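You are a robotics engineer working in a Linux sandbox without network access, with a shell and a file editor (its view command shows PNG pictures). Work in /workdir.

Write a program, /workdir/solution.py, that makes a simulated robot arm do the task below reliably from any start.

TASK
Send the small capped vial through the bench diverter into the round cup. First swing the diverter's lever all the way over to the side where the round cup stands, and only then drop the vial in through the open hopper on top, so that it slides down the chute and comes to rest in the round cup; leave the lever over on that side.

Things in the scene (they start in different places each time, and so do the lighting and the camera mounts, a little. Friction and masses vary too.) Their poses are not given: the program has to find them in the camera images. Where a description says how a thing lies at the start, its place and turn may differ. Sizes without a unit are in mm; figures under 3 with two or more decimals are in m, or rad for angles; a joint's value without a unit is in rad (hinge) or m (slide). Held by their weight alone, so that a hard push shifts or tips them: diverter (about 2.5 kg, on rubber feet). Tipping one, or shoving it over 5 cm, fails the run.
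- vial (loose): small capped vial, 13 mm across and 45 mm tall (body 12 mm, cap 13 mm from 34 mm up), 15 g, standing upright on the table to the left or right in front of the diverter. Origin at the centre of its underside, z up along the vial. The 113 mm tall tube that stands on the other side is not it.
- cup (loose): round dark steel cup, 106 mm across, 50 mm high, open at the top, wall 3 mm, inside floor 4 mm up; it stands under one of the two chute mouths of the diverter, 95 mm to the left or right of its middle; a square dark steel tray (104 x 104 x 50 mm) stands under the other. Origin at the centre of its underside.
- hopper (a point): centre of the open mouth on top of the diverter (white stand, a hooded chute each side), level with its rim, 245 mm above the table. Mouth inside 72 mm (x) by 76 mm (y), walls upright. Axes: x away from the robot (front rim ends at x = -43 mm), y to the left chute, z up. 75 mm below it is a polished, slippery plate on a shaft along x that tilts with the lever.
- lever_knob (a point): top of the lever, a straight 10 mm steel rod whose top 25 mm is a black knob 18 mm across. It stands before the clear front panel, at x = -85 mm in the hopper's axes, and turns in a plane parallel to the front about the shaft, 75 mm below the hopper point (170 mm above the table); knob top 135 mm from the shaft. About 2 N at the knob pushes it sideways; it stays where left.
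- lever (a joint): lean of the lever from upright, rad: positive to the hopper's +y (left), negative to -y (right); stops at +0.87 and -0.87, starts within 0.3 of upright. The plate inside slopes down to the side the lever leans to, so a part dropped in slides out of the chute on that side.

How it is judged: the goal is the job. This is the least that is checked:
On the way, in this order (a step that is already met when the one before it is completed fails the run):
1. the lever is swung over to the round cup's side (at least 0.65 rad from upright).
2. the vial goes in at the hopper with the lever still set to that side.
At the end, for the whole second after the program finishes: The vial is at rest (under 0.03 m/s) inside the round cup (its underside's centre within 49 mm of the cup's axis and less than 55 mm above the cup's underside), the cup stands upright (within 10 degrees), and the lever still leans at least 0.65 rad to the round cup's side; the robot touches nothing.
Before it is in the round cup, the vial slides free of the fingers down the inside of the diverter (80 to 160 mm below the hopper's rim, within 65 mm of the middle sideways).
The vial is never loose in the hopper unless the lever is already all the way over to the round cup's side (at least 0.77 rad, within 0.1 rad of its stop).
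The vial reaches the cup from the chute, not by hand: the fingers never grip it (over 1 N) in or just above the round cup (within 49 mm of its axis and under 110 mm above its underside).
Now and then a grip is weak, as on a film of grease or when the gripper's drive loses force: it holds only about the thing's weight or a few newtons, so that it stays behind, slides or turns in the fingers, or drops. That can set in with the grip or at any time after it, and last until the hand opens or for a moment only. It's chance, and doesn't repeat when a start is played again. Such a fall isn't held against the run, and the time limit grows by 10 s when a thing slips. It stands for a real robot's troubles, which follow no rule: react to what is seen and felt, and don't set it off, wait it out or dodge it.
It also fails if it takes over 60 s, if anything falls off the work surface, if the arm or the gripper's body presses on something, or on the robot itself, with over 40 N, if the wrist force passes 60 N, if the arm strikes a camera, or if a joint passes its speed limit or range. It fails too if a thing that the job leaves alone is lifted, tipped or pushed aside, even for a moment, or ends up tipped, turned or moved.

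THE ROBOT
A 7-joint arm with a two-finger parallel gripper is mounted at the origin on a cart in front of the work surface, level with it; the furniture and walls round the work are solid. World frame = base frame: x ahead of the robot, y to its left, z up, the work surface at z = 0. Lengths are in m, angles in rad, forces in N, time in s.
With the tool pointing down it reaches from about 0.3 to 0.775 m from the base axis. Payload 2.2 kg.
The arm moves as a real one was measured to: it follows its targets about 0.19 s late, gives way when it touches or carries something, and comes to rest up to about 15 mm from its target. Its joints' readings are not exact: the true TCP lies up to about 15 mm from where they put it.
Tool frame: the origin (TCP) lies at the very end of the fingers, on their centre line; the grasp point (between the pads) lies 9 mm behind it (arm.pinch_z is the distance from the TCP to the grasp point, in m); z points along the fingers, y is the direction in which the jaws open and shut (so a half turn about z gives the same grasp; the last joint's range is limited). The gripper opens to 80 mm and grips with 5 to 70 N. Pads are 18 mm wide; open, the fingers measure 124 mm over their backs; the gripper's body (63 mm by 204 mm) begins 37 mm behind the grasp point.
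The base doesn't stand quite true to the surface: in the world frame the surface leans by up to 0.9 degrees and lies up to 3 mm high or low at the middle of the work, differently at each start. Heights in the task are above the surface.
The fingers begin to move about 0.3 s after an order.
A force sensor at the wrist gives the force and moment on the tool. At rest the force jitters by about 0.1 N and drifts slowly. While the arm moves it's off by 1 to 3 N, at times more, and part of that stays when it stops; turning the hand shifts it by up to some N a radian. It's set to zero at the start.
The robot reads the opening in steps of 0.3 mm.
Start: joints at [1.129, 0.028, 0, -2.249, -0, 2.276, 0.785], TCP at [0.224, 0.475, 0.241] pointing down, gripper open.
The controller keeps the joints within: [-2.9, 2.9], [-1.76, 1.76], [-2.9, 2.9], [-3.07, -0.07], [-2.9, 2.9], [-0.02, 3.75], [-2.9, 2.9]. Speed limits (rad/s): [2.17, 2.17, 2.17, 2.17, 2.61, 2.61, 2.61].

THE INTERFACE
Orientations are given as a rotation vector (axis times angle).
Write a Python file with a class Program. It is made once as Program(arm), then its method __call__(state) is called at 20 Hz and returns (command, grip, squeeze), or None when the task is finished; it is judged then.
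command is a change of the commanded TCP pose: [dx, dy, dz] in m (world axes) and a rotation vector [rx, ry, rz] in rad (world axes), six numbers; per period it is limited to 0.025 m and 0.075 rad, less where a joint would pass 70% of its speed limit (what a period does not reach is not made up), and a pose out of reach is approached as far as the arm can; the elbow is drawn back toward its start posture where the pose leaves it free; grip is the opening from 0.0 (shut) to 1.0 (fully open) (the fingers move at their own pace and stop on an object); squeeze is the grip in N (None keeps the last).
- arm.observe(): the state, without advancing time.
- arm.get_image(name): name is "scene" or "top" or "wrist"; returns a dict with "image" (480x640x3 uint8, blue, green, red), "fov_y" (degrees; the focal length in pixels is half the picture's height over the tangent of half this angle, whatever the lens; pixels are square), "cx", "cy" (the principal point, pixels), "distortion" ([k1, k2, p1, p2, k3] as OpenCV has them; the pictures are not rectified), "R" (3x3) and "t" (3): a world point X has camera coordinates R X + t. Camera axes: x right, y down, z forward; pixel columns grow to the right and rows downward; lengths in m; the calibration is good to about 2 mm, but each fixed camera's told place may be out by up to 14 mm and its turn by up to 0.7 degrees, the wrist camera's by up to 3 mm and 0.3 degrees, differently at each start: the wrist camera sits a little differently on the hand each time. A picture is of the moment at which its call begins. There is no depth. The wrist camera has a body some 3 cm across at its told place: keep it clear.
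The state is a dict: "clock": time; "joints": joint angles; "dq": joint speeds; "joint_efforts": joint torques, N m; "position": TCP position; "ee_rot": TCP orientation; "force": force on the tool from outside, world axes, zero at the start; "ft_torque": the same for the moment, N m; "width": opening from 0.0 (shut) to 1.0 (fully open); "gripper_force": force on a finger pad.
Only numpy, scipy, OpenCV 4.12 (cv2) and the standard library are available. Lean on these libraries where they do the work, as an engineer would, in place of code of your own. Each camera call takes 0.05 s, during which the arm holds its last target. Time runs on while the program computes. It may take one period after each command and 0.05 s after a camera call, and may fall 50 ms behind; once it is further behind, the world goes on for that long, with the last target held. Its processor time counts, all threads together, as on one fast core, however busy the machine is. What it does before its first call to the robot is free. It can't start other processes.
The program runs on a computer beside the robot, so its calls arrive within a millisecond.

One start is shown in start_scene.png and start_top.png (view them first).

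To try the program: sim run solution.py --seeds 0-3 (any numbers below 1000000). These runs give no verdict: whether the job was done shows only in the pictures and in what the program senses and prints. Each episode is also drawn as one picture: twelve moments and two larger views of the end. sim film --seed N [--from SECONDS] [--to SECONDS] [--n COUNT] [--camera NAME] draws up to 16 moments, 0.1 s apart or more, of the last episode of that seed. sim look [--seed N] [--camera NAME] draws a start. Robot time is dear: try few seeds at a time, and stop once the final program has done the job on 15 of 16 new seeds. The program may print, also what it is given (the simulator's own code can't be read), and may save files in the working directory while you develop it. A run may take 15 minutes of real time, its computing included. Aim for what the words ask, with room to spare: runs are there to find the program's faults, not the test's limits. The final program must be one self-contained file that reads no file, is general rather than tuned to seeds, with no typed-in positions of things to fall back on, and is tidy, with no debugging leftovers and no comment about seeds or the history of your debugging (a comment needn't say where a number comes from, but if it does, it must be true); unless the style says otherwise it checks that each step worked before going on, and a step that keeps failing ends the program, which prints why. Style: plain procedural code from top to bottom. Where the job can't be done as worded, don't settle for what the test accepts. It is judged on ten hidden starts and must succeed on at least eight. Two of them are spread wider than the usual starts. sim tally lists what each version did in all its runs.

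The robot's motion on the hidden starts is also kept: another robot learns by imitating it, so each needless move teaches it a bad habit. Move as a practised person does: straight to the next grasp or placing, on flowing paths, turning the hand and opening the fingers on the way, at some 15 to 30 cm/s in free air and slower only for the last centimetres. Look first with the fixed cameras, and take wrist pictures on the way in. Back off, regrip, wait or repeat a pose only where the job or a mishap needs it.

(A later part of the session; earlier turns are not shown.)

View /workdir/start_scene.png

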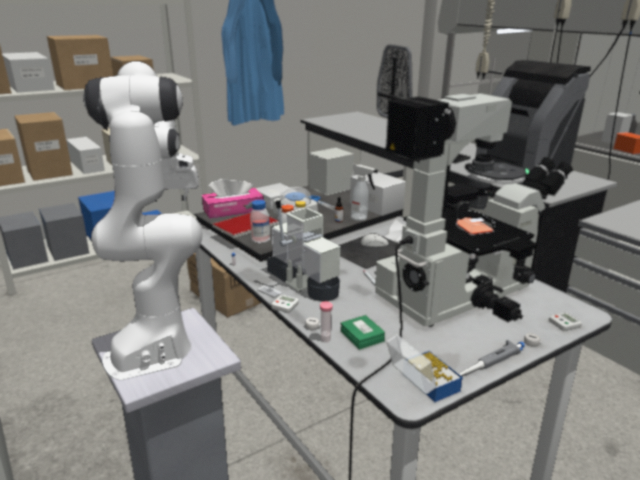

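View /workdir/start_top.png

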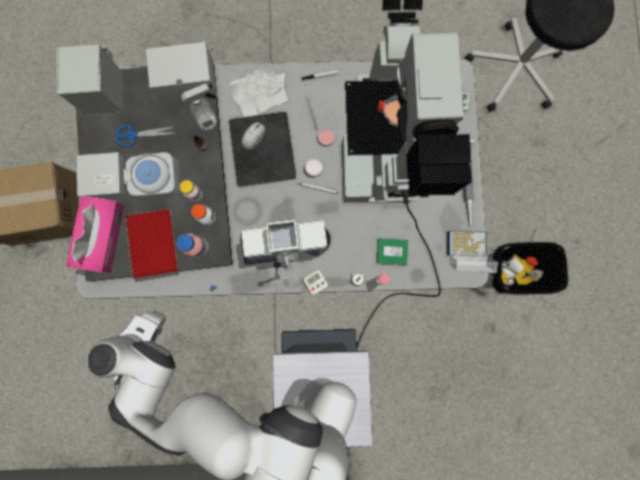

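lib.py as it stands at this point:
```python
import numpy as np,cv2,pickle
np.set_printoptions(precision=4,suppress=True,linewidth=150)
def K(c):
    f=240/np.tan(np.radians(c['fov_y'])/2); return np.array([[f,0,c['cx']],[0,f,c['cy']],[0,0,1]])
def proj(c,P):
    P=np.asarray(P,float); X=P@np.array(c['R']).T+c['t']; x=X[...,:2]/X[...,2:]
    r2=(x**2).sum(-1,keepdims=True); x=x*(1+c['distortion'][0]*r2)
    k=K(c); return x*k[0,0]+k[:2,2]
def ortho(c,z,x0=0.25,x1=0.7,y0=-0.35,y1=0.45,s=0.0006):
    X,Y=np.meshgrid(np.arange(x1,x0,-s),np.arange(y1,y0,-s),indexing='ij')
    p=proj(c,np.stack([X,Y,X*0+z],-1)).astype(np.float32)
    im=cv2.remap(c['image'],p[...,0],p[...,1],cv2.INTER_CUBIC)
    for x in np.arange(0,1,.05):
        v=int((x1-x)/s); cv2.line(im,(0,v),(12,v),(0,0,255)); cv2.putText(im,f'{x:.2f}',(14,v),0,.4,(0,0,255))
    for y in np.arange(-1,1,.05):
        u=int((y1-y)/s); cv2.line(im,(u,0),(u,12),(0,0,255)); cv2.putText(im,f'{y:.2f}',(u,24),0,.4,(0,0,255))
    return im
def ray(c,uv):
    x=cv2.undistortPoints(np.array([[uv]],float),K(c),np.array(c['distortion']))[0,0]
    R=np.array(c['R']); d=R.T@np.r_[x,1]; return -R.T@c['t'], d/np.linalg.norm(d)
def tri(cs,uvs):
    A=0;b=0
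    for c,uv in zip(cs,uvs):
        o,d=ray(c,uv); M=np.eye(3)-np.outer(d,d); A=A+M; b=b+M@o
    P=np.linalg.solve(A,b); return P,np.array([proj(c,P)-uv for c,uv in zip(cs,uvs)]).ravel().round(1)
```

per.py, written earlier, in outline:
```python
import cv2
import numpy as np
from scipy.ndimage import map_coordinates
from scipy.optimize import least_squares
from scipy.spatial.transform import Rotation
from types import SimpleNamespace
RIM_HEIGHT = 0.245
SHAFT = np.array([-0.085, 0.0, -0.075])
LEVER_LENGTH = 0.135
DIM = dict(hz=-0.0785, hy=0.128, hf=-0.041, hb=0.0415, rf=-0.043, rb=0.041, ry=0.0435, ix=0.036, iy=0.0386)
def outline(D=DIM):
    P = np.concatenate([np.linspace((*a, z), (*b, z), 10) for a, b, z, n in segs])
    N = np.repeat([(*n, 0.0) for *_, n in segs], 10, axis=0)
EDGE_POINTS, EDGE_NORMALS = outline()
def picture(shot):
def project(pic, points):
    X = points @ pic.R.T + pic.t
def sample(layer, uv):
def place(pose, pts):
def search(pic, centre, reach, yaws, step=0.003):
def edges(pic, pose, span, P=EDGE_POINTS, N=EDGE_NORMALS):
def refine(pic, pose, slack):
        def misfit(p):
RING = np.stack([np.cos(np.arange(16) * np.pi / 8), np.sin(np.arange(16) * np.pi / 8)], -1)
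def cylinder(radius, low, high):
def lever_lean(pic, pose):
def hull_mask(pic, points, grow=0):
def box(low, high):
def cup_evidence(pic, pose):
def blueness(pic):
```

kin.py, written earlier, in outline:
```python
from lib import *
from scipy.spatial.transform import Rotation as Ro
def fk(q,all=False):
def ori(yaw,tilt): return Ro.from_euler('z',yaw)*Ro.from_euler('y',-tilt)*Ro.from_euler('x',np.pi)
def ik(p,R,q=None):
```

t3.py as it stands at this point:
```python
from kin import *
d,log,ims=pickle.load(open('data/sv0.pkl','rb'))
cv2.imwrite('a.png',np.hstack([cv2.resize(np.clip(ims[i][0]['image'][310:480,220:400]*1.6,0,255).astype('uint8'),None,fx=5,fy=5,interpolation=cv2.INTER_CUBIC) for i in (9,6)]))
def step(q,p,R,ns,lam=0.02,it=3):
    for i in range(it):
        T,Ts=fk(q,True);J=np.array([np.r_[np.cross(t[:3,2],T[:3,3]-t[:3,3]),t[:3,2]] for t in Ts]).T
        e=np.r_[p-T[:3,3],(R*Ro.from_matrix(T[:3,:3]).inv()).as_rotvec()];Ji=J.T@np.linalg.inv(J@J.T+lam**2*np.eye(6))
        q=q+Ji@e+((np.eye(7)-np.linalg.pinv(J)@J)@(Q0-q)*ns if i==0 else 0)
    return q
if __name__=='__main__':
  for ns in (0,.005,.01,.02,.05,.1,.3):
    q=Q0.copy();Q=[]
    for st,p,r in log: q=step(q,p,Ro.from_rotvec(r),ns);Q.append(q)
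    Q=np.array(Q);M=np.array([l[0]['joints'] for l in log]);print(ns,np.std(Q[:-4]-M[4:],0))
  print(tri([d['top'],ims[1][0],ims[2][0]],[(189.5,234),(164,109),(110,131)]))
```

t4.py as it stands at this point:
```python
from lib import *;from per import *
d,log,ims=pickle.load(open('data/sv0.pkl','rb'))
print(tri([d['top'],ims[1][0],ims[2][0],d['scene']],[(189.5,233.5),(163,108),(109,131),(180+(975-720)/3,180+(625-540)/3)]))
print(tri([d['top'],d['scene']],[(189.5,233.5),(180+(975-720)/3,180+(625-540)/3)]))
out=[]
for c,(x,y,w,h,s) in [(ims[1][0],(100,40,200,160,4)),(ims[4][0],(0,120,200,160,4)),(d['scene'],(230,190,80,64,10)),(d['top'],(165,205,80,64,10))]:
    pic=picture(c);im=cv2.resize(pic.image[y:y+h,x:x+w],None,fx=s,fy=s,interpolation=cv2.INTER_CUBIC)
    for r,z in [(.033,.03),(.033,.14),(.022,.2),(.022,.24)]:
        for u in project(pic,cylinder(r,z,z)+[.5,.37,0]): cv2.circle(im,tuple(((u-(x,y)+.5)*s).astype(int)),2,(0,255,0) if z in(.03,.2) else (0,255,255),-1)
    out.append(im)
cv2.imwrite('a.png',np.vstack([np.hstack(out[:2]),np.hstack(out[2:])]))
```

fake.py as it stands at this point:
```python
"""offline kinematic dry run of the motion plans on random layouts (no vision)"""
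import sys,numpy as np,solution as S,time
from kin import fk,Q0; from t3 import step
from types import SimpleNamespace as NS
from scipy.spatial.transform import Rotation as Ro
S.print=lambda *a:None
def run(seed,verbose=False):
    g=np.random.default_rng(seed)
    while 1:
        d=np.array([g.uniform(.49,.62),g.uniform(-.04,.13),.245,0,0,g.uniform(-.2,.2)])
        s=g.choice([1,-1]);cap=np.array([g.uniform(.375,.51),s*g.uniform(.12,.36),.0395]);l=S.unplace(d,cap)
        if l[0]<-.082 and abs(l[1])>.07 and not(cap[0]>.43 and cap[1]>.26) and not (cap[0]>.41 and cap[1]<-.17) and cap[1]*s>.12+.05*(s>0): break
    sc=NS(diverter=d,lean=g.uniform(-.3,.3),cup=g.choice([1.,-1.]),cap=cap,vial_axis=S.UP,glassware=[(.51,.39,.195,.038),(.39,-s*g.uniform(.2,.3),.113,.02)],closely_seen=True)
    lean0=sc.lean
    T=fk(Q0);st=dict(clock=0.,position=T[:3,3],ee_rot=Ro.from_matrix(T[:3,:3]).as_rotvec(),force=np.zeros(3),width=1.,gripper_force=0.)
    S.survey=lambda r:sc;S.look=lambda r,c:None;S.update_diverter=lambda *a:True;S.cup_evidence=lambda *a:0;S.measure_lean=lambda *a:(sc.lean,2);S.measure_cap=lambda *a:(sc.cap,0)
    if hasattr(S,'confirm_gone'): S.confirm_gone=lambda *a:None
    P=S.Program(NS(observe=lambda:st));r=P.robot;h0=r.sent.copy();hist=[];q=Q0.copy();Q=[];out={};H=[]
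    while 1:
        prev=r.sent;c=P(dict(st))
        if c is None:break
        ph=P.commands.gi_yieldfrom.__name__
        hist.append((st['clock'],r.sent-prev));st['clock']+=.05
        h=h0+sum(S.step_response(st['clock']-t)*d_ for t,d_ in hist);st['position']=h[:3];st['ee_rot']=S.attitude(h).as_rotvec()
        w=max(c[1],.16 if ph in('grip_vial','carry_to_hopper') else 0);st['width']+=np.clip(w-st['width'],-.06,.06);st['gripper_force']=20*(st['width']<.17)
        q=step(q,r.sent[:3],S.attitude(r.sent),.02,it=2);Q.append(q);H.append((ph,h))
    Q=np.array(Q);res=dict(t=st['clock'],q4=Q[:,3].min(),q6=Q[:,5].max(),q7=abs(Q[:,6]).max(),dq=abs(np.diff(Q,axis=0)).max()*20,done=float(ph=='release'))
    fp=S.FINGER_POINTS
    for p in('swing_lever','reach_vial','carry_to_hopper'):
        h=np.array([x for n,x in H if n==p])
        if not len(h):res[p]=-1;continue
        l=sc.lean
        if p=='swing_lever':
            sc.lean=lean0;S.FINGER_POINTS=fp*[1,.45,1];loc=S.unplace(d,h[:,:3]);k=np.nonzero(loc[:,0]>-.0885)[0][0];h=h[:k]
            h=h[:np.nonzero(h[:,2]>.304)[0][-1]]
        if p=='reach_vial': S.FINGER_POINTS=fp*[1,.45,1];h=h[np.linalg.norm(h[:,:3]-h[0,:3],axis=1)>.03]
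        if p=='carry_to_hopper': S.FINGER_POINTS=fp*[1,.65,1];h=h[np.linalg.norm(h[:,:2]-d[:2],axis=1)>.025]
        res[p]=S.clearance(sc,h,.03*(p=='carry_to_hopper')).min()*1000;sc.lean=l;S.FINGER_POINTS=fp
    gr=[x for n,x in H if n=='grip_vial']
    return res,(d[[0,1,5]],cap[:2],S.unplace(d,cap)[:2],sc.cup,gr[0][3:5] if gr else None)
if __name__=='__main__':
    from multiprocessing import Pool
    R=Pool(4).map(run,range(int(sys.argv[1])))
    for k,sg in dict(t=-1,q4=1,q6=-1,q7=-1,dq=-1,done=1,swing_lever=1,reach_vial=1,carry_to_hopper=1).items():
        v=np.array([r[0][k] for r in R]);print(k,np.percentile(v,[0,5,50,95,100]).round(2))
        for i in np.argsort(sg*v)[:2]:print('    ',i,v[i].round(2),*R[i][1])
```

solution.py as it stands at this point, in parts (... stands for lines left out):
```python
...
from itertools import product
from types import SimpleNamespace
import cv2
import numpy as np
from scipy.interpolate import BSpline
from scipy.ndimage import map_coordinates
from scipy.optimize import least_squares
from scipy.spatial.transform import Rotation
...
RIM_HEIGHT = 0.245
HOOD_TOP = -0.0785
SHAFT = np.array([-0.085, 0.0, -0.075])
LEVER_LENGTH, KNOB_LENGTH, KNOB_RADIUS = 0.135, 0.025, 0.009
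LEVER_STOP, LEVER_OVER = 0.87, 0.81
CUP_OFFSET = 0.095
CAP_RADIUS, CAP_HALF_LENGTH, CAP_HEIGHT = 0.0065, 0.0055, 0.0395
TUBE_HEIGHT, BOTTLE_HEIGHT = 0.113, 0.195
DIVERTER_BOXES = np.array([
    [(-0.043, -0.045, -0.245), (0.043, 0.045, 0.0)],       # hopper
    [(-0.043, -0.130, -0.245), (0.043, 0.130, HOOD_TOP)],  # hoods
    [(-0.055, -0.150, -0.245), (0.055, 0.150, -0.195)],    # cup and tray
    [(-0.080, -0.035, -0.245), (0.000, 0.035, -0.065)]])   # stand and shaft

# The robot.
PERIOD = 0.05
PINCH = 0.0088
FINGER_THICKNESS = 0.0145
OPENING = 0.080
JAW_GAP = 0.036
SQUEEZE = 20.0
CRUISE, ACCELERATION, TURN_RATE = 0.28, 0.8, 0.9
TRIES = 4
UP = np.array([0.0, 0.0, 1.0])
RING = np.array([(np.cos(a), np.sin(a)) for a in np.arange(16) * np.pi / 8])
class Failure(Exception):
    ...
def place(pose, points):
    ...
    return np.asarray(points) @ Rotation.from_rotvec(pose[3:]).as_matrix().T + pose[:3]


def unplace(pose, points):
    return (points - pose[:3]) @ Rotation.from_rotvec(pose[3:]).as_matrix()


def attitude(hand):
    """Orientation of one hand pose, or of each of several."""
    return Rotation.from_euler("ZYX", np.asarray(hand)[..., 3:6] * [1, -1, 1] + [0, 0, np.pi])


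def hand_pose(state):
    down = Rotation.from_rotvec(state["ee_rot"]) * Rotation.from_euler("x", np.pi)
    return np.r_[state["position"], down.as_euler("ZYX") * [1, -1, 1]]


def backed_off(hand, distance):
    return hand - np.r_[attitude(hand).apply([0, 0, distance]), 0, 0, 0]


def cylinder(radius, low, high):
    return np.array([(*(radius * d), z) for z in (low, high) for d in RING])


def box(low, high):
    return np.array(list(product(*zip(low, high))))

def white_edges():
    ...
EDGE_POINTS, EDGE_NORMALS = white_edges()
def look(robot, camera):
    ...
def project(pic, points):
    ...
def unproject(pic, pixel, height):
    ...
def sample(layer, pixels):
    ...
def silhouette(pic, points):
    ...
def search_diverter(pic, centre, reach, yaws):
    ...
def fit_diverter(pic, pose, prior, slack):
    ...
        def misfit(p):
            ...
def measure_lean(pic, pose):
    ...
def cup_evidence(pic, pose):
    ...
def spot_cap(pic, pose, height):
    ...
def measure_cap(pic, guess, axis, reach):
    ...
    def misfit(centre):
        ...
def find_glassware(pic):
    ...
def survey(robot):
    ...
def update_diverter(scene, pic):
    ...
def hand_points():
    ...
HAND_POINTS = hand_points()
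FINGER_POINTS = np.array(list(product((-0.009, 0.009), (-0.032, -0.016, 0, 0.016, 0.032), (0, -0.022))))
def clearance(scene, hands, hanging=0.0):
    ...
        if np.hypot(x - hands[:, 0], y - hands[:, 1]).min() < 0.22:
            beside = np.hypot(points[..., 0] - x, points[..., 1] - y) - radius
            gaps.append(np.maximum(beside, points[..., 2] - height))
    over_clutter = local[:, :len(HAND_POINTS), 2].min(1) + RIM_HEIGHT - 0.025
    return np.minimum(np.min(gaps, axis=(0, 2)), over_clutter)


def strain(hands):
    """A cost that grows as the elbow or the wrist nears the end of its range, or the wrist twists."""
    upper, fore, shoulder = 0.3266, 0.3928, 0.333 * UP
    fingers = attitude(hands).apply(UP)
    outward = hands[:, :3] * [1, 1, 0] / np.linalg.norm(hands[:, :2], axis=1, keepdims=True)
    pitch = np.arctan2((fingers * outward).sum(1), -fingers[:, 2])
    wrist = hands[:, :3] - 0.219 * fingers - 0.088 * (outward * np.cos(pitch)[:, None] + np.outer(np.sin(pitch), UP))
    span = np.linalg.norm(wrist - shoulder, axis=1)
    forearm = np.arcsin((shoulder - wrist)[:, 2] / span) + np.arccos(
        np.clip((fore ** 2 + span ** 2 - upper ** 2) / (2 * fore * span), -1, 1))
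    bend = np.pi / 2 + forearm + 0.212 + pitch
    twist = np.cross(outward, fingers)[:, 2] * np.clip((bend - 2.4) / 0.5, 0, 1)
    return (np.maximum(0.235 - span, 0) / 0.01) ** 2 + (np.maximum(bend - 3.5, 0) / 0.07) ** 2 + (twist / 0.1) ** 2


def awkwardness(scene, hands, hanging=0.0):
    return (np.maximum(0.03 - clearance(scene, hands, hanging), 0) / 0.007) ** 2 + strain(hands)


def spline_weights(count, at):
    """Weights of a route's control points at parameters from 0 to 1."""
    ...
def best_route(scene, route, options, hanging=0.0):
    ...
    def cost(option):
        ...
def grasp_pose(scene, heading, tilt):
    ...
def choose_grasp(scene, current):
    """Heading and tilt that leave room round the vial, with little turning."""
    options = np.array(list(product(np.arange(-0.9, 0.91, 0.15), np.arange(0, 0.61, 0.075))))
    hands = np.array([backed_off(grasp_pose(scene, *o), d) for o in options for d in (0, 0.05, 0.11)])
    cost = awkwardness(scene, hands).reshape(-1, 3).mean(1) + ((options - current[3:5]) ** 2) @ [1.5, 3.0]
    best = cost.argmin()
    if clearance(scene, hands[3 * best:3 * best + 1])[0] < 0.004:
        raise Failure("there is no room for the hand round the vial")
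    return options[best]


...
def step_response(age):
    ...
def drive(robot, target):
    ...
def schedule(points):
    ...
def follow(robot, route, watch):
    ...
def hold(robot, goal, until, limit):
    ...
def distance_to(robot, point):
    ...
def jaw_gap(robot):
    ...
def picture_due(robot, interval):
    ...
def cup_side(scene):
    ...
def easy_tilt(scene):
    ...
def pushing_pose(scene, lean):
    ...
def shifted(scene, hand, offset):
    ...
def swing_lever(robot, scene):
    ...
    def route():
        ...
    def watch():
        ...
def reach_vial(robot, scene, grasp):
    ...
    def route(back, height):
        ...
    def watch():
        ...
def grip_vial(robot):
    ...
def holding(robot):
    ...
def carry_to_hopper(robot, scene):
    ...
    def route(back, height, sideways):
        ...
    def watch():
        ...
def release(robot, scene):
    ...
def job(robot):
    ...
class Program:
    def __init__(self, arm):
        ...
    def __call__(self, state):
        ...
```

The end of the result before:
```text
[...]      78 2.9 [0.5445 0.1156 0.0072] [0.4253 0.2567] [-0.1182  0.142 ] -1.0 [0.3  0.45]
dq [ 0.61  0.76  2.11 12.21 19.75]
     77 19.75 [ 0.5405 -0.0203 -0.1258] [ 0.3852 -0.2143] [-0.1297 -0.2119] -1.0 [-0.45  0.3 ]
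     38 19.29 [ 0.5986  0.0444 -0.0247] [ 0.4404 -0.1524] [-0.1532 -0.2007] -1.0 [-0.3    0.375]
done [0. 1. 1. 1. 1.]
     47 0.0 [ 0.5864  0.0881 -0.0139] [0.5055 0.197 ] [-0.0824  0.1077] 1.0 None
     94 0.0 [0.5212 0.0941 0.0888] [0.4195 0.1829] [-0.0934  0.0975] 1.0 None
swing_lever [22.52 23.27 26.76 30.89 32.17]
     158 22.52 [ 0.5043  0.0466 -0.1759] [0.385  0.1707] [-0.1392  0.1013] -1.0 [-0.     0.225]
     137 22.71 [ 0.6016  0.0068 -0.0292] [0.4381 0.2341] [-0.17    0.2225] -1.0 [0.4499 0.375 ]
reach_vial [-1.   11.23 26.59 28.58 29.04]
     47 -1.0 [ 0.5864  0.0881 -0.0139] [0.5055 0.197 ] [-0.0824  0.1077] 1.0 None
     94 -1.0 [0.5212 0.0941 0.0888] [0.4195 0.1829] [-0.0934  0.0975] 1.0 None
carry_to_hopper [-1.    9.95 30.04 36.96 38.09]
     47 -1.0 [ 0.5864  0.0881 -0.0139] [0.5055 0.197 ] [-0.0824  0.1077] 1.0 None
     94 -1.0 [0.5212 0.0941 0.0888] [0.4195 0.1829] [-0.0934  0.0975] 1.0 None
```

```bash
cd /workdir; cat > t5.py <<'E'
from lib import *;import per
d,log,ims=pickle.load(open('data/sv0.pkl','rb'))
from scipy.spatial.transform import Rotation as Ro
C={}
for i in (4,6,8,9):
    pic=per.picture(ims[i][0]);p,_=per.search(pic,np.array([.6,.09,.245]),.03,[.03]);p,q=per.refine(pic,p,np.array([.1,.1,.01,.015,.015,1]))
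    c=dict(ims[i][0]);R=np.array(c['R']);c['t']=R@p[:3]+c['t'];c['R']=R@Ro.from_rotvec(p[3:]).as_matrix();C[i]=c
off={4:(140,20,0,0),6:(140,20,840,0),8:(100,80,0,690),9:(70,0,840,690)}
def T(n,D):
    P,e=tri([C[i] for i in D],[np.array([off[i][0]+(p[0]-off[i][2]-1)/3,off[i][1]+(p[1]-off[i][3]-1)/3]) for i,p in D.items()]); print(n,P,e)
T('base FR',{4:(526,610),8:(577,1167),9:(1384,1270)})
T('base FL',{4:(384,613),9:(1250,1232)})
T('post up R',{4:(498,521),6:(1358,498),8:(540,1133),9:(1330,1170)})
T('post lo R',{4:(502,555),8:(545,1150),9:(1342,1210)})
T('hub',{4:(416,548),6:(1277,606),9:(1143,1163)})
T('knob top',{4:(518,285),6:(1394,548),8:(456,1312),9:(1050,890)})
T('vial',{8:(250,1325),9:(1037,1309)})
T('tray FR bottom',{4:(744,597),9:(1596,1321)})
E
python3 t5.py; sed -i 's/^    gr=\[x/    if verbose:\n        for (n,h),q in list(zip(H,Q))[::3]: print(n[:6],h.round(3),q.round(2))\n    gr=[x/' fake.py; python3 -c "
import fake;fake.run(77,True)"
```

```text
base FR [-0.0519 -0.0377 -0.2473] [-0.3 -0.2  0.6 -0.2 -0.4  0.3]
base FL [-0.0506  0.0349 -0.2458] [-0.1 -0.5 -0.1  0.5]
post up R [-0.0413 -0.0274 -0.1626] [ 0.5  0.1 -0.2 -0.1 -0.2 -0.2 -0.2  0.1]
post lo R [-0.0466 -0.0276 -0.1898] [ 0.1  0.6  0.5 -0.3 -0.4 -0.5]
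hub [-0.091   0.0001 -0.0761] [-0.2  0.6  0.   0.4  0.4 -0.9]
knob top [-0.0865 -0.0366  0.0539] [ 0.1 -0.2  0.3  0.  -0.9  0.1  0.4  0.3]
vial [-0.1264  0.0991 -0.2039] [ 0.3 -0.2 -0.3  0.1]
tray FR bottom [-0.0497 -0.1511 -0.2474] [-0.  -0.1 -0.   0.1]
swing_ [ 0.224  0.474  0.241  1.129 -0.001  0.   ] [ 1.13  0.01 -0.   -2.26  0.    2.28  0.79]
swing_ [0.225 0.473 0.242 1.125 0.    0.   ] [ 1.11 -0.03 -0.02 -2.3  -0.    2.28  0.81]
swing_ [0.23  0.463 0.246 1.098 0.006 0.   ] [ 1.09 -0.09 -0.03 -2.35 -0.01  2.28  0.83]
swing_ [0.237 0.445 0.254 1.05  0.017 0.   ] [ 1.06 -0.19 -0.06 -2.41 -0.02  2.27  0.87]
swing_ [0.25  0.416 0.267 0.972 0.034 0.   ] [ 1.02 -0.28 -0.09 -2.47 -0.04  2.26  0.91]
swing_ [0.265 0.38  0.283 0.876 0.056 0.   ] [ 0.97 -0.37 -0.11 -2.52 -0.07  2.24  0.95]
swing_ [0.281 0.343 0.298 0.777 0.078 0.   ] [ 0.91 -0.45 -0.13 -2.56 -0.09  2.22  0.99]
swing_ [0.297 0.307 0.311 0.679 0.1   0.   ] [ 0.85 -0.52 -0.16 -2.59 -0.12  2.2   1.02]
swing_ [0.312 0.271 0.324 0.583 0.122 0.   ] [ 0.78 -0.57 -0.18 -2.61 -0.15  2.19  1.04]
swing_ [0.328 0.235 0.334 0.488 0.143 0.   ] [ 0.72 -0.61 -0.21 -2.62 -0.18  2.18  1.07]
swing_ [0.343 0.199 0.343 0.392 0.165 0.   ] [ 0.65 -0.64 -0.23 -2.63 -0.21  2.19  1.09]
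swing_ [0.359 0.164 0.349 0.298 0.186 0.   ] [ 0.59 -0.64 -0.26 -2.63 -0.24  2.21  1.11]
swing_ [0.373 0.13  0.352 0.206 0.206 0.   ] [ 0.53 -0.64 -0.29 -2.64 -0.27  2.24  1.13]
swing_ [0.388 0.097 0.35  0.117 0.226 0.   ] [ 0.47 -0.61 -0.31 -2.64 -0.3   2.28  1.14]
swing_ [0.402 0.066 0.346 0.035 0.245 0.   ] [ 0.43 -0.57 -0.34 -2.63 -0.32  2.33  1.16]
swing_ [ 0.416  0.038  0.339 -0.038  0.261  0.   ] [ 0.4  -0.52 -0.36 -2.63 -0.33  2.39  1.17]
swing_ [ 0.429  0.015  0.33  -0.098  0.275  0.   ] [ 0.39 -0.46 -0.39 -2.62 -0.33  2.45  1.16]
swing_ [ 0.442  0.001  0.317 -0.128  0.281 -0.   ] [ 0.39 -0.41 -0.41 -2.62 -0.33  2.5   1.14]
swing_ [ 0.451 -0.004  0.301 -0.131  0.282 -0.   ] [ 0.38 -0.41 -0.43 -2.63 -0.33  2.51  1.11]
swing_ [ 0.455 -0.012  0.29  -0.128  0.281 -0.   ] [ 0.37 -0.41 -0.45 -2.64 -0.33  2.53  1.08]
swing_ [ 0.454 -0.026  0.285 -0.126  0.281  0.   ] [ 0.35 -0.4  -0.48 -2.65 -0.33  2.55  1.04]
swing_ [ 0.451 -0.042  0.281 -0.125  0.281  0.   ] [ 0.34 -0.39 -0.51 -2.66 -0.33  2.57  1.01]
swing_ [ 0.449 -0.057  0.274 -0.126  0.281  0.   ] [ 0.33 -0.37 -0.53 -2.67 -0.33  2.61  0.98]
swing_ [ 0.447 -0.07   0.265 -0.126  0.281  0.   ] [ 0.33 -0.36 -0.55 -2.67 -0.33  2.62  0.96]
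swing_ [ 0.446 -0.079  0.258 -0.126  0.281  0.   ] [ 0.33 -0.36 -0.54 -2.67 -0.32  2.63  0.96]
reach_ [ 0.446 -0.082  0.254 -0.126  0.281  0.   ] [ 0.32 -0.39 -0.52 -2.68 -0.33  2.6   0.97]
reach_ [ 0.444 -0.08   0.257 -0.126  0.281  0.   ] [ 0.28 -0.49 -0.48 -2.74 -0.37  2.55  1.01]
reach_ [ 0.431 -0.074  0.265 -0.126  0.281  0.   ] [ 0.24 -0.56 -0.46 -2.8  -0.39  2.54  1.02]
reach_ [ 0.409 -0.069  0.27  -0.128  0.281  0.   ] [ 0.18 -0.58 -0.47 -2.86 -0.43  2.58  1.04]
reach_ [ 0.387 -0.075  0.263 -0.149  0.282  0.   ] [ 0.1  -0.54 -0.5  -2.91 -0.48  2.67  1.05]
reach_ [ 0.37  -0.096  0.241 -0.202  0.285  0.   ] [ 0.03 -0.44 -0.54 -2.93 -0.51  2.8   1.06]
reach_ [ 0.357 -0.125  0.212 -0.274  0.29   0.   ] [-0.02 -0.31 -0.58 -2.93 -0.53  2.94  1.06]
reach_ [ 0.349 -0.155  0.182 -0.347  0.294  0.   ] [ 0.03 -0.14 -0.67 -2.91 -0.45  3.09  1.02]
reach_ [ 0.346 -0.182  0.151 -0.409  0.298  0.   ] [ 0.48 -0.02 -0.99 -2.89  0.06  3.18  0.66]
reach_ [ 0.35  -0.2    0.121 -0.447  0.3    0.   ] [ 0.87 -0.01 -1.32 -2.87  0.29  3.17  0.49]
reach_ [ 0.361 -0.208  0.095 -0.456  0.3    0.   ] [ 2.3  -0.08 -2.91 -2.85 -0.27  3.21  0.89]
reach_ [ 0.373 -0.21   0.073 -0.453  0.3    0.   ] [ 2.65 -0.31 -3.24 -2.74 -0.33  3.36  0.99]
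reach_ [ 0.38  -0.212  0.056 -0.45   0.3    0.   ] [ 2.64 -0.35 -3.21 -2.73 -0.25  3.38  0.92]
reach_ [ 0.384 -0.213  0.043 -0.45   0.3    0.   ] [ 2.62 -0.38 -3.18 -2.71 -0.17  3.4   0.85]
reach_ [ 0.386 -0.214  0.034 -0.45   0.3    0.   ] [ 2.6  -0.4  -3.14 -2.71 -0.1   3.41  0.79]
grip_v [ 0.387 -0.215  0.029 -0.45   0.3    0.   ] [ 2.58 -0.4  -3.1  -2.71 -0.03  3.41  0.74]
grip_v [ 0.388 -0.215  0.027 -0.45   0.3    0.   ] [ 2.56 -0.4  -3.07 -2.71  0.03  3.41  0.69]
carry_ [ 0.388 -0.215  0.028 -0.45   0.3    0.   ] [ 2.53 -0.38 -3.03 -2.72  0.08  3.4   0.64]
carry_ [ 0.387 -0.215  0.03  -0.45   0.3    0.   ] [ 2.5  -0.3  -2.99 -2.75  0.13  3.35  0.6 ]
carry_ [ 0.384 -0.214  0.041 -0.45   0.3    0.   ] [ 2.45 -0.15 -2.93 -2.81  0.17  3.27  0.58]
carry_ [ 0.376 -0.21   0.068 -0.45   0.3    0.   ] [ 2.23  0.02 -2.65 -2.86  0.39  3.14  0.42]
carry_ [ 0.366 -0.205  0.105 -0.45   0.3    0.   ] [ 2.21  0.23 -2.59 -2.88  0.58  2.96  0.3 ]
carry_ [ 0.355 -0.199  0.146 -0.448  0.3    0.   ] [ 2.19  0.43 -2.55 -2.89  0.63  2.76  0.28]
carry_ [ 0.349 -0.189  0.187 -0.434  0.3    0.   ] [ 2.19  0.57 -2.51 -2.86  0.66  2.6   0.27]
carry_ [ 0.351 -0.172  0.224 -0.396  0.3    0.   ] [ 2.19  0.66 -2.48 -2.81  0.67  2.47  0.25]
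carry_ [ 0.363 -0.148  0.257 -0.334  0.3    0.   ] [ 2.19  0.7  -2.43 -2.74  0.69  2.38  0.25]
carry_ [ 0.383 -0.121  0.283 -0.26   0.3    0.   ] [ 2.16  0.69 -2.37 -2.66  0.7   2.33  0.25]
carry_ [ 0.407 -0.093  0.303 -0.193  0.3    0.   ] [ 2.11  0.65 -2.28 -2.56  0.7   2.31  0.28]
carry_ [ 0.436 -0.069  0.316 -0.145  0.3    0.   ] [ 2.03  0.58 -2.17 -2.48  0.69  2.33  0.33]
carry_ [ 0.468 -0.051  0.321 -0.124  0.3    0.   ] [ 1.93  0.52 -2.04 -2.41  0.67  2.37  0.38]
carry_ [ 0.499 -0.038  0.317 -0.122  0.3    0.   ] [ 1.84  0.46 -1.91 -2.37  0.64  2.43  0.42]
carry_ [ 0.523 -0.028  0.304 -0.124  0.3    0.   ] [ 1.76  0.41 -1.81 -2.37  0.63  2.49  0.44]
carry_ [ 0.537 -0.023  0.287 -0.126  0.3    0.   ] [ 1.7   0.38 -1.74 -2.37  0.62  2.53  0.45]
carry_ [ 0.543 -0.021  0.27  -0.126  0.3    0.   ] [ 1.66  0.36 -1.68 -2.38  0.61  2.57  0.46]
releas [ 0.544 -0.02   0.257 -0.126  0.3    0.   ] [ 1.65  0.35 -1.67 -2.39  0.59  2.58  0.46]
releas [ 0.543 -0.02   0.25  -0.126  0.3    0.   ] [ 1.66  0.34 -1.68 -2.39  0.58  2.58  0.47]
releas [ 0.543 -0.021  0.249 -0.126  0.3    0.   ] [ 1.73  0.36 -1.76 -2.38  0.58  2.54  0.47]
releas [ 0.542 -0.021  0.257 -0.126  0.3    0.   ] [ 1.85  0.43 -1.91 -2.37  0.62  2.45  0.45]
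releas [ 0.538 -0.02   0.278 -0.126  0.3    0.   ] [ 1.9   0.49 -1.98 -2.38  0.64  2.39  0.43]
releas [ 0.529 -0.019  0.301 -0.126  0.3    0.   ] [ 1.9   0.5  -1.98 -2.38  0.66  2.38  0.42]
```

```bash
cd /workdir; cat > t6.py <<'E'
from kin import *; from t3 import step
d,log,ims=pickle.load(open('data/sv0.pkl','rb'))
M=np.array([l[0]['joints'] for l in log]);A=[]
for ns in (0,.01,.02,.05,.2):
    q=Q0.copy();Q=[]
    for st,p,r in log: q=step(q,st['position'],Ro.from_rotvec(st['ee_rot']),ns);Q.append(q)
    A.append(np.array(Q)[:,2]);print(ns,np.std(A[-1]-M[:,2]))
for i in range(0,len(M),5): print(round(log[i][0]['clock'],2),M[i].round(2),np.array(A)[:,i].round(2))
E
python3 t6.py
```

```text
0 0.13533907373866794
0.01 0.08574300746629032
0.02 0.07969123340396012
0.05 0.09948376481644763
0.2 0.12186660030583203
0.0 [ 1.13  0.03 -0.   -2.25  0.    2.28  0.79] [-0. -0. -0. -0. -0.]
0.4 [ 1.13  0.03 -0.   -2.25  0.    2.28  0.79] [-0. -0. -0. -0. -0.]
0.65 [ 1.11 -0.01 -0.02 -2.27 -0.02  2.28  0.86] [-0.02 -0.02 -0.02 -0.02 -0.02]
0.9 [ 1.06 -0.12 -0.05 -2.34 -0.08  2.28  1.02] [-0.05 -0.05 -0.05 -0.05 -0.05]
1.2 [ 0.96 -0.28 -0.06 -2.43 -0.15  2.28  1.23] [-0.08 -0.07 -0.07 -0.07 -0.05]
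1.45 [ 0.86 -0.39 -0.06 -2.48 -0.22  2.28  1.4 ] [-0.08 -0.08 -0.08 -0.06 -0.04]
1.7 [ 0.77 -0.47 -0.05 -2.5  -0.26  2.27  1.52] [-0.09 -0.08 -0.07 -0.06 -0.02]
1.95 [ 0.71 -0.51 -0.04 -2.51 -0.27  2.26  1.58] [-0.09 -0.07 -0.06 -0.04  0.  ]
2.2 [ 0.69 -0.51 -0.02 -2.51 -0.27  2.26  1.59] [-0.08 -0.06 -0.05 -0.02  0.02]
2.5 [ 0.68 -0.51 -0.01 -2.51 -0.27  2.26  1.59] [-0.08 -0.06 -0.04 -0.01  0.02]
2.75 [ 0.67 -0.52 -0.   -2.52 -0.27  2.26  1.59] [-0.08 -0.05 -0.03 -0.    0.02]
3.0 [ 0.61 -0.59 -0.01 -2.6  -0.32  2.31  1.58] [-0.09 -0.06 -0.04 -0.01  0.01]
3.3 [ 0.51 -0.74 -0.05 -2.76 -0.41  2.43  1.52] [-0.15 -0.11 -0.09 -0.05 -0.01]
3.55 [ 0.41 -0.87 -0.12 -2.89 -0.5   2.55  1.45] [-0.22 -0.18 -0.16 -0.11 -0.04]
3.8 [ 0.34 -0.95 -0.18 -2.97 -0.56  2.62  1.39] [-0.28 -0.23 -0.2  -0.14 -0.05]
4.05 [ 0.33 -0.98 -0.19 -2.99 -0.57  2.63  1.38] [-0.28 -0.23 -0.19 -0.12 -0.02]
4.3 [ 0.33 -0.98 -0.19 -2.99 -0.58  2.63  1.38] [-0.28 -0.22 -0.18 -0.1  -0.  ]
4.6 [ 0.33 -0.98 -0.19 -2.99 -0.58  2.63  1.38] [-0.28 -0.21 -0.16 -0.08  0.  ]
4.9 [ 0.37 -0.92 -0.23 -2.9  -0.54  2.57  1.33] [-0.32 -0.24 -0.19 -0.1  -0.03]
5.15 [ 0.42 -0.79 -0.26 -2.75 -0.45  2.46  1.26] [-0.37 -0.28 -0.22 -0.14 -0.1 ]
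5.4 [ 0.44 -0.65 -0.27 -2.59 -0.34  2.35  1.18] [-0.42 -0.32 -0.26 -0.18 -0.18]
5.65 [ 0.44 -0.56 -0.27 -2.51 -0.29  2.32  1.14] [-0.44 -0.34 -0.27 -0.21 -0.24]
5.9 [ 0.43 -0.55 -0.25 -2.51 -0.27  2.32  1.13] [-0.45 -0.33 -0.27 -0.22 -0.26]
6.2 [ 0.39 -0.55 -0.22 -2.51 -0.25  2.32  1.11] [-0.45 -0.33 -0.27 -0.23 -0.26]
6.5 [ 0.37 -0.51 -0.21 -2.48 -0.23  2.32  1.08] [-0.46 -0.34 -0.28 -0.25 -0.28]
6.75 [ 0.36 -0.42 -0.21 -2.44 -0.2   2.37  1.06] [-0.5  -0.37 -0.31 -0.28 -0.31]
7.0 [ 0.34 -0.33 -0.2  -2.39 -0.18  2.4   1.04] [-0.55 -0.39 -0.34 -0.32 -0.35]
7.25 [ 0.32 -0.3  -0.19 -2.37 -0.17  2.4   1.03] [-0.56 -0.4  -0.34 -0.34 -0.37]
7.5 [ 0.3  -0.3  -0.17 -2.36 -0.16  2.4   1.02] [-0.56 -0.4  -0.35 -0.35 -0.37]
7.8 [ 0.28 -0.3  -0.16 -2.36 -0.15  2.41  1.01] [-0.56 -0.4  -0.35 -0.36 -0.38]
8.05 [ 0.25 -0.33 -0.17 -2.41 -0.14  2.45  0.92] [-0.59 -0.43 -0.39 -0.39 -0.41]
8.35 [ 0.22 -0.48 -0.26 -2.57 -0.12  2.52  0.72] [-0.64 -0.5  -0.47 -0.47 -0.46]
8.6 [ 0.19 -0.63 -0.36 -2.69 -0.11  2.55  0.52] [-0.7  -0.58 -0.55 -0.55 -0.52]
8.85 [ 0.15 -0.77 -0.46 -2.78 -0.11  2.55  0.33] [-0.77 -0.67 -0.64 -0.63 -0.6 ]
9.1 [ 0.12 -0.84 -0.5  -2.82 -0.1   2.55  0.24] [-0.8  -0.7  -0.67 -0.65 -0.61]
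9.35 [ 0.12 -0.85 -0.5  -2.83 -0.09  2.55  0.23] [-0.81 -0.7  -0.67 -0.65 -0.61]
```

```bash
cd /workdir; cat > t3.py <<'E'
from kin import *
W=np.array([0,0,1,0,0,0,0.])
def step(q,p,R,ns,lam=0.02,it=3,W=W):
    for i in range(it):
        T,Ts=fk(q,True);J=np.array([np.r_[np.cross(t[:3,2],T[:3,3]-t[:3,3]),t[:3,2]] for t in Ts]).T
        e=np.r_[p-T[:3,3],(R*Ro.from_matrix(T[:3,:3]).inv()).as_rotvec()];Ji=J.T@np.linalg.inv(J@J.T+lam**2*np.eye(6))
        q=q+Ji@e+((np.eye(7)-np.linalg.pinv(J)@J)@(W*(Q0-q))*ns if i==0 else 0)
    return q
if __name__=='__main__':
  d,log,ims=pickle.load(open('data/sv0.pkl','rb'));M=np.array([l[0]['joints'] for l in log])
  for W in ([0,0,1,0,0,0,0],[0,1,1,1,1,1,0],[0,1,1,1,1,1,1],[0,1,1,1,0,0,0],[0,0,1,0,1,0,0]):
   for ns in (.02,.035,.05,.075,.1,.2):
    q=Q0.copy();Q=[]
    for st,p,r in log: q=step(q,st['position'],Ro.from_rotvec(st['ee_rot']),ns,W=np.array(W));Q.append(q)
    print(W,ns,np.sqrt(np.mean((np.array(Q)-M)[:,2]**2)).round(3))
E
python3 t3.py
```

```text
[0, 0, 1, 0, 0, 0, 0] 0.02 0.112
[0, 0, 1, 0, 0, 0, 0] 0.035 0.058
[0, 0, 1, 0, 0, 0, 0] 0.05 0.024
[0, 0, 1, 0, 0, 0, 0] 0.075 0.039
[0, 0, 1, 0, 0, 0, 0] 0.1 0.066
[0, 0, 1, 0, 0, 0, 0] 0.2 0.122
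[0, 1, 1, 1, 1, 1, 0] 0.02 0.027
[0, 1, 1, 1, 1, 1, 0] 0.035 0.076
[0, 1, 1, 1, 1, 1, 0] 0.05 0.113
[0, 1, 1, 1, 1, 1, 0] 0.075 0.146
[0, 1, 1, 1, 1, 1, 0] 0.1 0.163
[0, 1, 1, 1, 1, 1, 0] 0.2 0.189
[0, 1, 1, 1, 1, 1, 1] 0.02 0.091
[0, 1, 1, 1, 1, 1, 1] 0.035 0.162
[0, 1, 1, 1, 1, 1, 1] 0.05 0.196
[0, 1, 1, 1, 1, 1, 1] 0.075 0.222
[0, 1, 1, 1, 1, 1, 1] 0.1 0.234
[0, 1, 1, 1, 1, 1, 1] 0.2 0.253
[0, 1, 1, 1, 0, 0, 0] 0.02 0.095
[0, 1, 1, 1, 0, 0, 0] 0.035 0.042
[0, 1, 1, 1, 0, 0, 0] 0.05 0.025
[0, 1, 1, 1, 0, 0, 0] 0.075 0.056
[0, 1, 1, 1, 0, 0, 0] 0.1 0.081
[0, 1, 1, 1, 0, 0, 0] 0.2 0.132
[0, 0, 1, 0, 1, 0, 0] 0.02 0.032
[0, 0, 1, 0, 1, 0, 0] 0.035 0.088
[0, 0, 1, 0, 1, 0, 0] 0.05 0.127
[0, 0, 1, 0, 1, 0, 0] 0.075 0.161
[0, 0, 1, 0, 1, 0, 0] 0.1 0.177
[0, 0, 1, 0, 1, 0, 0] 0.2 0.2
```

```bash
cd /workdir; sed -i 's/S.attitude(r.sent),.02,it=2/S.attitude(r.sent),.055,it=2/' fake.py
sed -i 's/\[(-0.080, -0.035, -0.245), (0.000, 0.035, -0.065)\]\])   # stand and shaft/[(-0.093, -0.012, -0.087), (0.000, 0.012, -0.063)]])   # shaft/' solution.py
export OMP_NUM_THREADS=1 OPENBLAS_NUM_THREADS=1; python3 fake.py 240
```

```text
t [ 3.8   9.5  10.25 11.3  12.25]
     127 12.25 [ 0.6148  0.0984 -0.0928] [ 0.3814 -0.3402] [-0.1917 -0.4583] 1.0 [-0.15   0.075]
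     126 12.05 [0.5962 0.1199 0.0122] [ 0.3919 -0.3071] [-0.2095 -0.4245] 1.0 [-0.15   0.075]
q4 [-3.03 -2.95 -2.81 -2.67 -2.56]
     70 -3.03 [ 0.517  -0.0395  0.1137] [ 0.4065 -0.1237] [-0.1193 -0.0711] -1.0 [0.15 0.45]
     189 -2.99 [ 0.5533 -0.0161 -0.0158] [ 0.394  -0.1266] [-0.1575 -0.113 ] -1.0 [-0.3  0.3]
q6 [2.54 2.8  3.03 3.93 5.05]
     45 5.05 [ 0.6025  0.0671 -0.1812] [ 0.3824 -0.1488] [-0.1776 -0.252 ] 1.0 [-0.3  0.3]
     106 4.95 [ 0.6177 -0.0331 -0.1509] [ 0.5052 -0.1533] [-0.0932 -0.1357] 1.0 [-0.15   0.525]
q7 [0.79 0.91 1.39 3.01 3.22]
     134 3.22 [0.6159 0.0457 0.0177] [0.4159 0.3112] [-0.1953  0.269 ] -1.0 [0.5999 0.45  ]
     157 3.21 [ 0.5242  0.1065 -0.0424] [0.4197 0.3367] [-0.1142  0.2255] 1.0 [0.6   0.525]
dq [ 0.61  0.75  1.12 10.24 22.75]
     154 22.75 [0.5584 0.1088 0.1586] [0.4048 0.2172] [-0.1345  0.1312] -1.0 [0.45  0.375]
     205 18.58 [ 0.6081 -0.0012  0.1292] [ 0.4315 -0.1525] [-0.1945 -0.1272] 1.0 [-0.3    0.375]
done [0. 1. 1. 1. 1.]
     47 0.0 [ 0.5864  0.0881 -0.0139] [0.5055 0.197 ] [-0.0824  0.1077] 1.0 None
     94 0.0 [0.5212 0.0941 0.0888] [0.4195 0.1829] [-0.0934  0.0975] 1.0 None
swing_lever [22.2  23.25 26.47 30.91 32.69]
     183 22.2 [0.5349 0.119  0.1728] [ 0.3803 -0.2111] [-0.209  -0.2986] -1.0 [0.15 0.  ]
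     158 22.52 [ 0.5043  0.0466 -0.1759] [0.385  0.1707] [-0.1392  0.1013] -1.0 [-0.   0.3]
reach_vial [-1.   17.13 26.58 28.56 29.04]
     47 -1.0 [ 0.5864  0.0881 -0.0139] [0.5055 0.197 ] [-0.0824  0.1077] 1.0 None
     94 -1.0 [0.5212 0.0941 0.0888] [0.4195 0.1829] [-0.0934  0.0975] 1.0 None
carry_to_hopper [-1.   16.64 29.8  36.91 38.23]
     47 -1.0 [ 0.5864  0.0881 -0.0139] [0.5055 0.197 ] [-0.0824  0.1077] 1.0 None
     94 -1.0 [0.5212 0.0941 0.0888] [0.4195 0.1829] [-0.0934  0.0975] 1.0 None
```

```bash
cd /workdir; python3 - <<'E'
s=open('solution.py').read()
a=s.index('def attitude');b=s.index('def backed_off')
s=s[:a]+'''def attitude(hand):
    """Orientation of one hand pose, or of each of several."""
    x, y, _, heading, tilt, roll = hand.T
    bearing = np.arctan2(y, x)
    lean = Rotation.from_euler("XYZ", np.stack([roll, -tilt, heading - bearing], -1))
    return Rotation.from_rotvec(np.multiply.outer(bearing, UP)) * lean * DOWNWARD


def hand_pose(state):
    bearing = np.arctan2(state["position"][1], state["position"][0])
    lean = Rotation.from_rotvec(-bearing * UP) * Rotation.from_rotvec(state["ee_rot"]) * DOWNWARD
    roll, pitch, spin = lean.as_euler("XYZ")
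    return np.r_[state["position"], bearing + spin, -pitch, roll]


'''+s[b:]
s=s.replace('''RING = np''','''DOWNWARD = Rotation.from_euler("x", np.pi)
RING = np''',1)
a=s.index('def strain');b=s.index('def awkwardness')
s=s[:a]+'''def strain(hands):
    """A cost that grows as the elbow or the wrist nears the end of its range."""
    upper_arm, forearm, shoulder_height = 0.3266, 0.3928, 0.333
    tilt = hands[:, 4]
    out = np.hypot(hands[:, 0], hands[:, 1]) - 0.219 * np.sin(tilt) - 0.088 * np.cos(tilt)
    down = shoulder_height - hands[:, 2] - 0.219 * np.cos(tilt) + 0.088 * np.sin(tilt)
    span = np.hypot(out, down)
    at_wrist = np.arccos(np.clip((forearm ** 2 + span ** 2 - upper_arm ** 2) / (2 * forearm * span), -1, 1))
    wrist_joint = np.pi / 2 + 0.212 + np.arctan2(down, out) + at_wrist + tilt
    return (np.maximum(0.235 - span, 0) / 0.01) ** 2 + (np.maximum(wrist_joint - 3.5, 0) / 0.07) ** 2


'''+s[b:]
s=s.replace('''    best = cost.argmin()
''','''    cost += (attitude(hands[::3]).apply([0, 1, 0])[:, 2] / 0.12) ** 2
    best = cost.argmin()
''')
open('solution.py','w').write(s)
t=open('t3.py').read().replace('lam=0.02','lam=float(__import__("os").environ.get("LAM",.02))');open('t3.py','w').write(t)
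E
export OMP_NUM_THREADS=1 OPENBLAS_NUM_THREADS=1; python3 fake.py 240; LAM=0.05 python3 fake.py 240 | grep -A2 -E '^(q|dq)'
```

```text
t [ 3.75  9.45 10.25 11.25 12.2 ]
     127 12.2 [ 0.6148  0.0984 -0.0928] [ 0.3814 -0.3402] [-0.1917 -0.4583] 1.0 [-0.15   0.075]
     126 12.0 [0.5962 0.1199 0.0122] [ 0.3919 -0.3071] [-0.2095 -0.4245] 1.0 [-0.15   0.075]
q4 [-3.06 -2.96 -2.83 -2.69 -2.59]
     70 -3.06 [ 0.517  -0.0395  0.1137] [ 0.4065 -0.1237] [-0.1193 -0.0711] -1.0 [-0.3    0.375]
     227 -3.04 [ 0.4972  0.125  -0.15  ] [0.3991 0.2109] [-0.1098  0.0702] -1.0 [0.15 0.45]
q6 [2.56 2.79 3.11 3.52 3.66]
     231 3.66 [ 0.5612  0.108  -0.1382] [0.4494 0.2221] [-0.1264  0.0976] 1.0 [0.3   0.525]
     227 3.65 [ 0.4972  0.125  -0.15  ] [0.3991 0.2109] [-0.1098  0.0702] -1.0 [0.15 0.45]
q7 [0.79 0.88 1.12 1.52 1.89]
     146 1.89 [ 0.5046  0.083  -0.1664] [0.3849 0.3452] [-0.1615  0.2387] -1.0 [-0.3  0. ]
     92 1.75 [ 0.5681 -0.0271 -0.0599] [0.3801 0.3258] [-0.2088  0.341 ] 1.0 [-0.15  0.  ]
dq [0.61 0.76 0.97 3.85 6.08]
     233 6.08 [ 0.5274  0.0418 -0.0709] [ 0.4258 -0.1516] [-0.0876 -0.2001] -1.0 [-0.   0.3]
     96 6.01 [0.5104 0.0549 0.0646] [ 0.4362 -0.1228] [-0.0855 -0.1725] -1.0 [-0.     0.375]
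done [0. 1. 1. 1. 1.]
     47 0.0 [ 0.5864  0.0881 -0.0139] [0.5055 0.197 ] [-0.0824  0.1077] 1.0 None
     94 0.0 [0.5212 0.0941 0.0888] [0.4195 0.1829] [-0.0934  0.0975] 1.0 None
swing_lever [21.8  22.82 26.2  30.93 32.92]
     238 21.8 [ 0.585   0.0932 -0.0954] [ 0.378 -0.296] [-0.1689 -0.4071] -1.0 [-0.15   0.075]
     158 21.88 [ 0.5043  0.0466 -0.1759] [0.385  0.1707] [-0.1392  0.1013] -1.0 [-0.   0.3]
reach_vial [-1.   11.39 27.1  29.18 30.37]
     47 -1.0 [ 0.5864  0.0881 -0.0139] [0.5055 0.197 ] [-0.0824  0.1077] 1.0 None
     94 -1.0 [0.5212 0.0941 0.0888] [0.4195 0.1829] [-0.0934  0.0975] 1.0 None
carry_to_hopper [-1.   11.54 29.49 36.16 37.56]
     47 -1.0 [ 0.5864  0.0881 -0.0139] [0.5055 0.197 ] [-0.0824  0.1077] 1.0 None
     94 -1.0 [0.5212 0.0941 0.0888] [0.4195 0.1829] [-0.0934  0.0975] 1.0 None
q4 [-3.06 -2.96 -2.83 -2.69 -2.59]
     70 -3.06 [ 0.517  -0.0395  0.1137] [ 0.4065 -0.1237] [-0.1193 -0.0711] -1.0 [-0.3    0.375]
     227 -3.04 [ 0.4972  0.125  -0.15  ] [0.3991 0.2109] [-0.1098  0.0702] -1.0 [0.15 0.45]
q6 [2.56 2.79 3.11 3.52 3.66]
     231 3.66 [ 0.5612  0.108  -0.1382] [0.4494 0.2221] [-0.1264  0.0976] 1.0 [0.3   0.525]
     227 3.65 [ 0.4972  0.125  -0.15  ] [0.3991 0.2109] [-0.1098  0.0702] -1.0 [0.15 0.45]
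q7 [0.79 0.87 1.11 1.52 1.89]
     146 1.89 [ 0.5046  0.083  -0.1664] [0.3849 0.3452] [-0.1615  0.2387] -1.0 [-0.3  0. ]
     92 1.75 [ 0.5681 -0.0271 -0.0599] [0.3801 0.3258] [-0.2088  0.341 ] 1.0 [-0.15  0.  ]
dq [0.61 0.76 0.96 2.12 3.04]
     208 3.04 [ 0.6004  0.1208 -0.0915] [ 0.3951 -0.2638] [-0.1693 -0.4017] -1.0 [-0.45  0.3 ]
     233 2.66 [ 0.5274  0.0418 -0.0709] [ 0.4258 -0.1516] [-0.0876 -0.2001] -1.0 [-0.   0.3]
```

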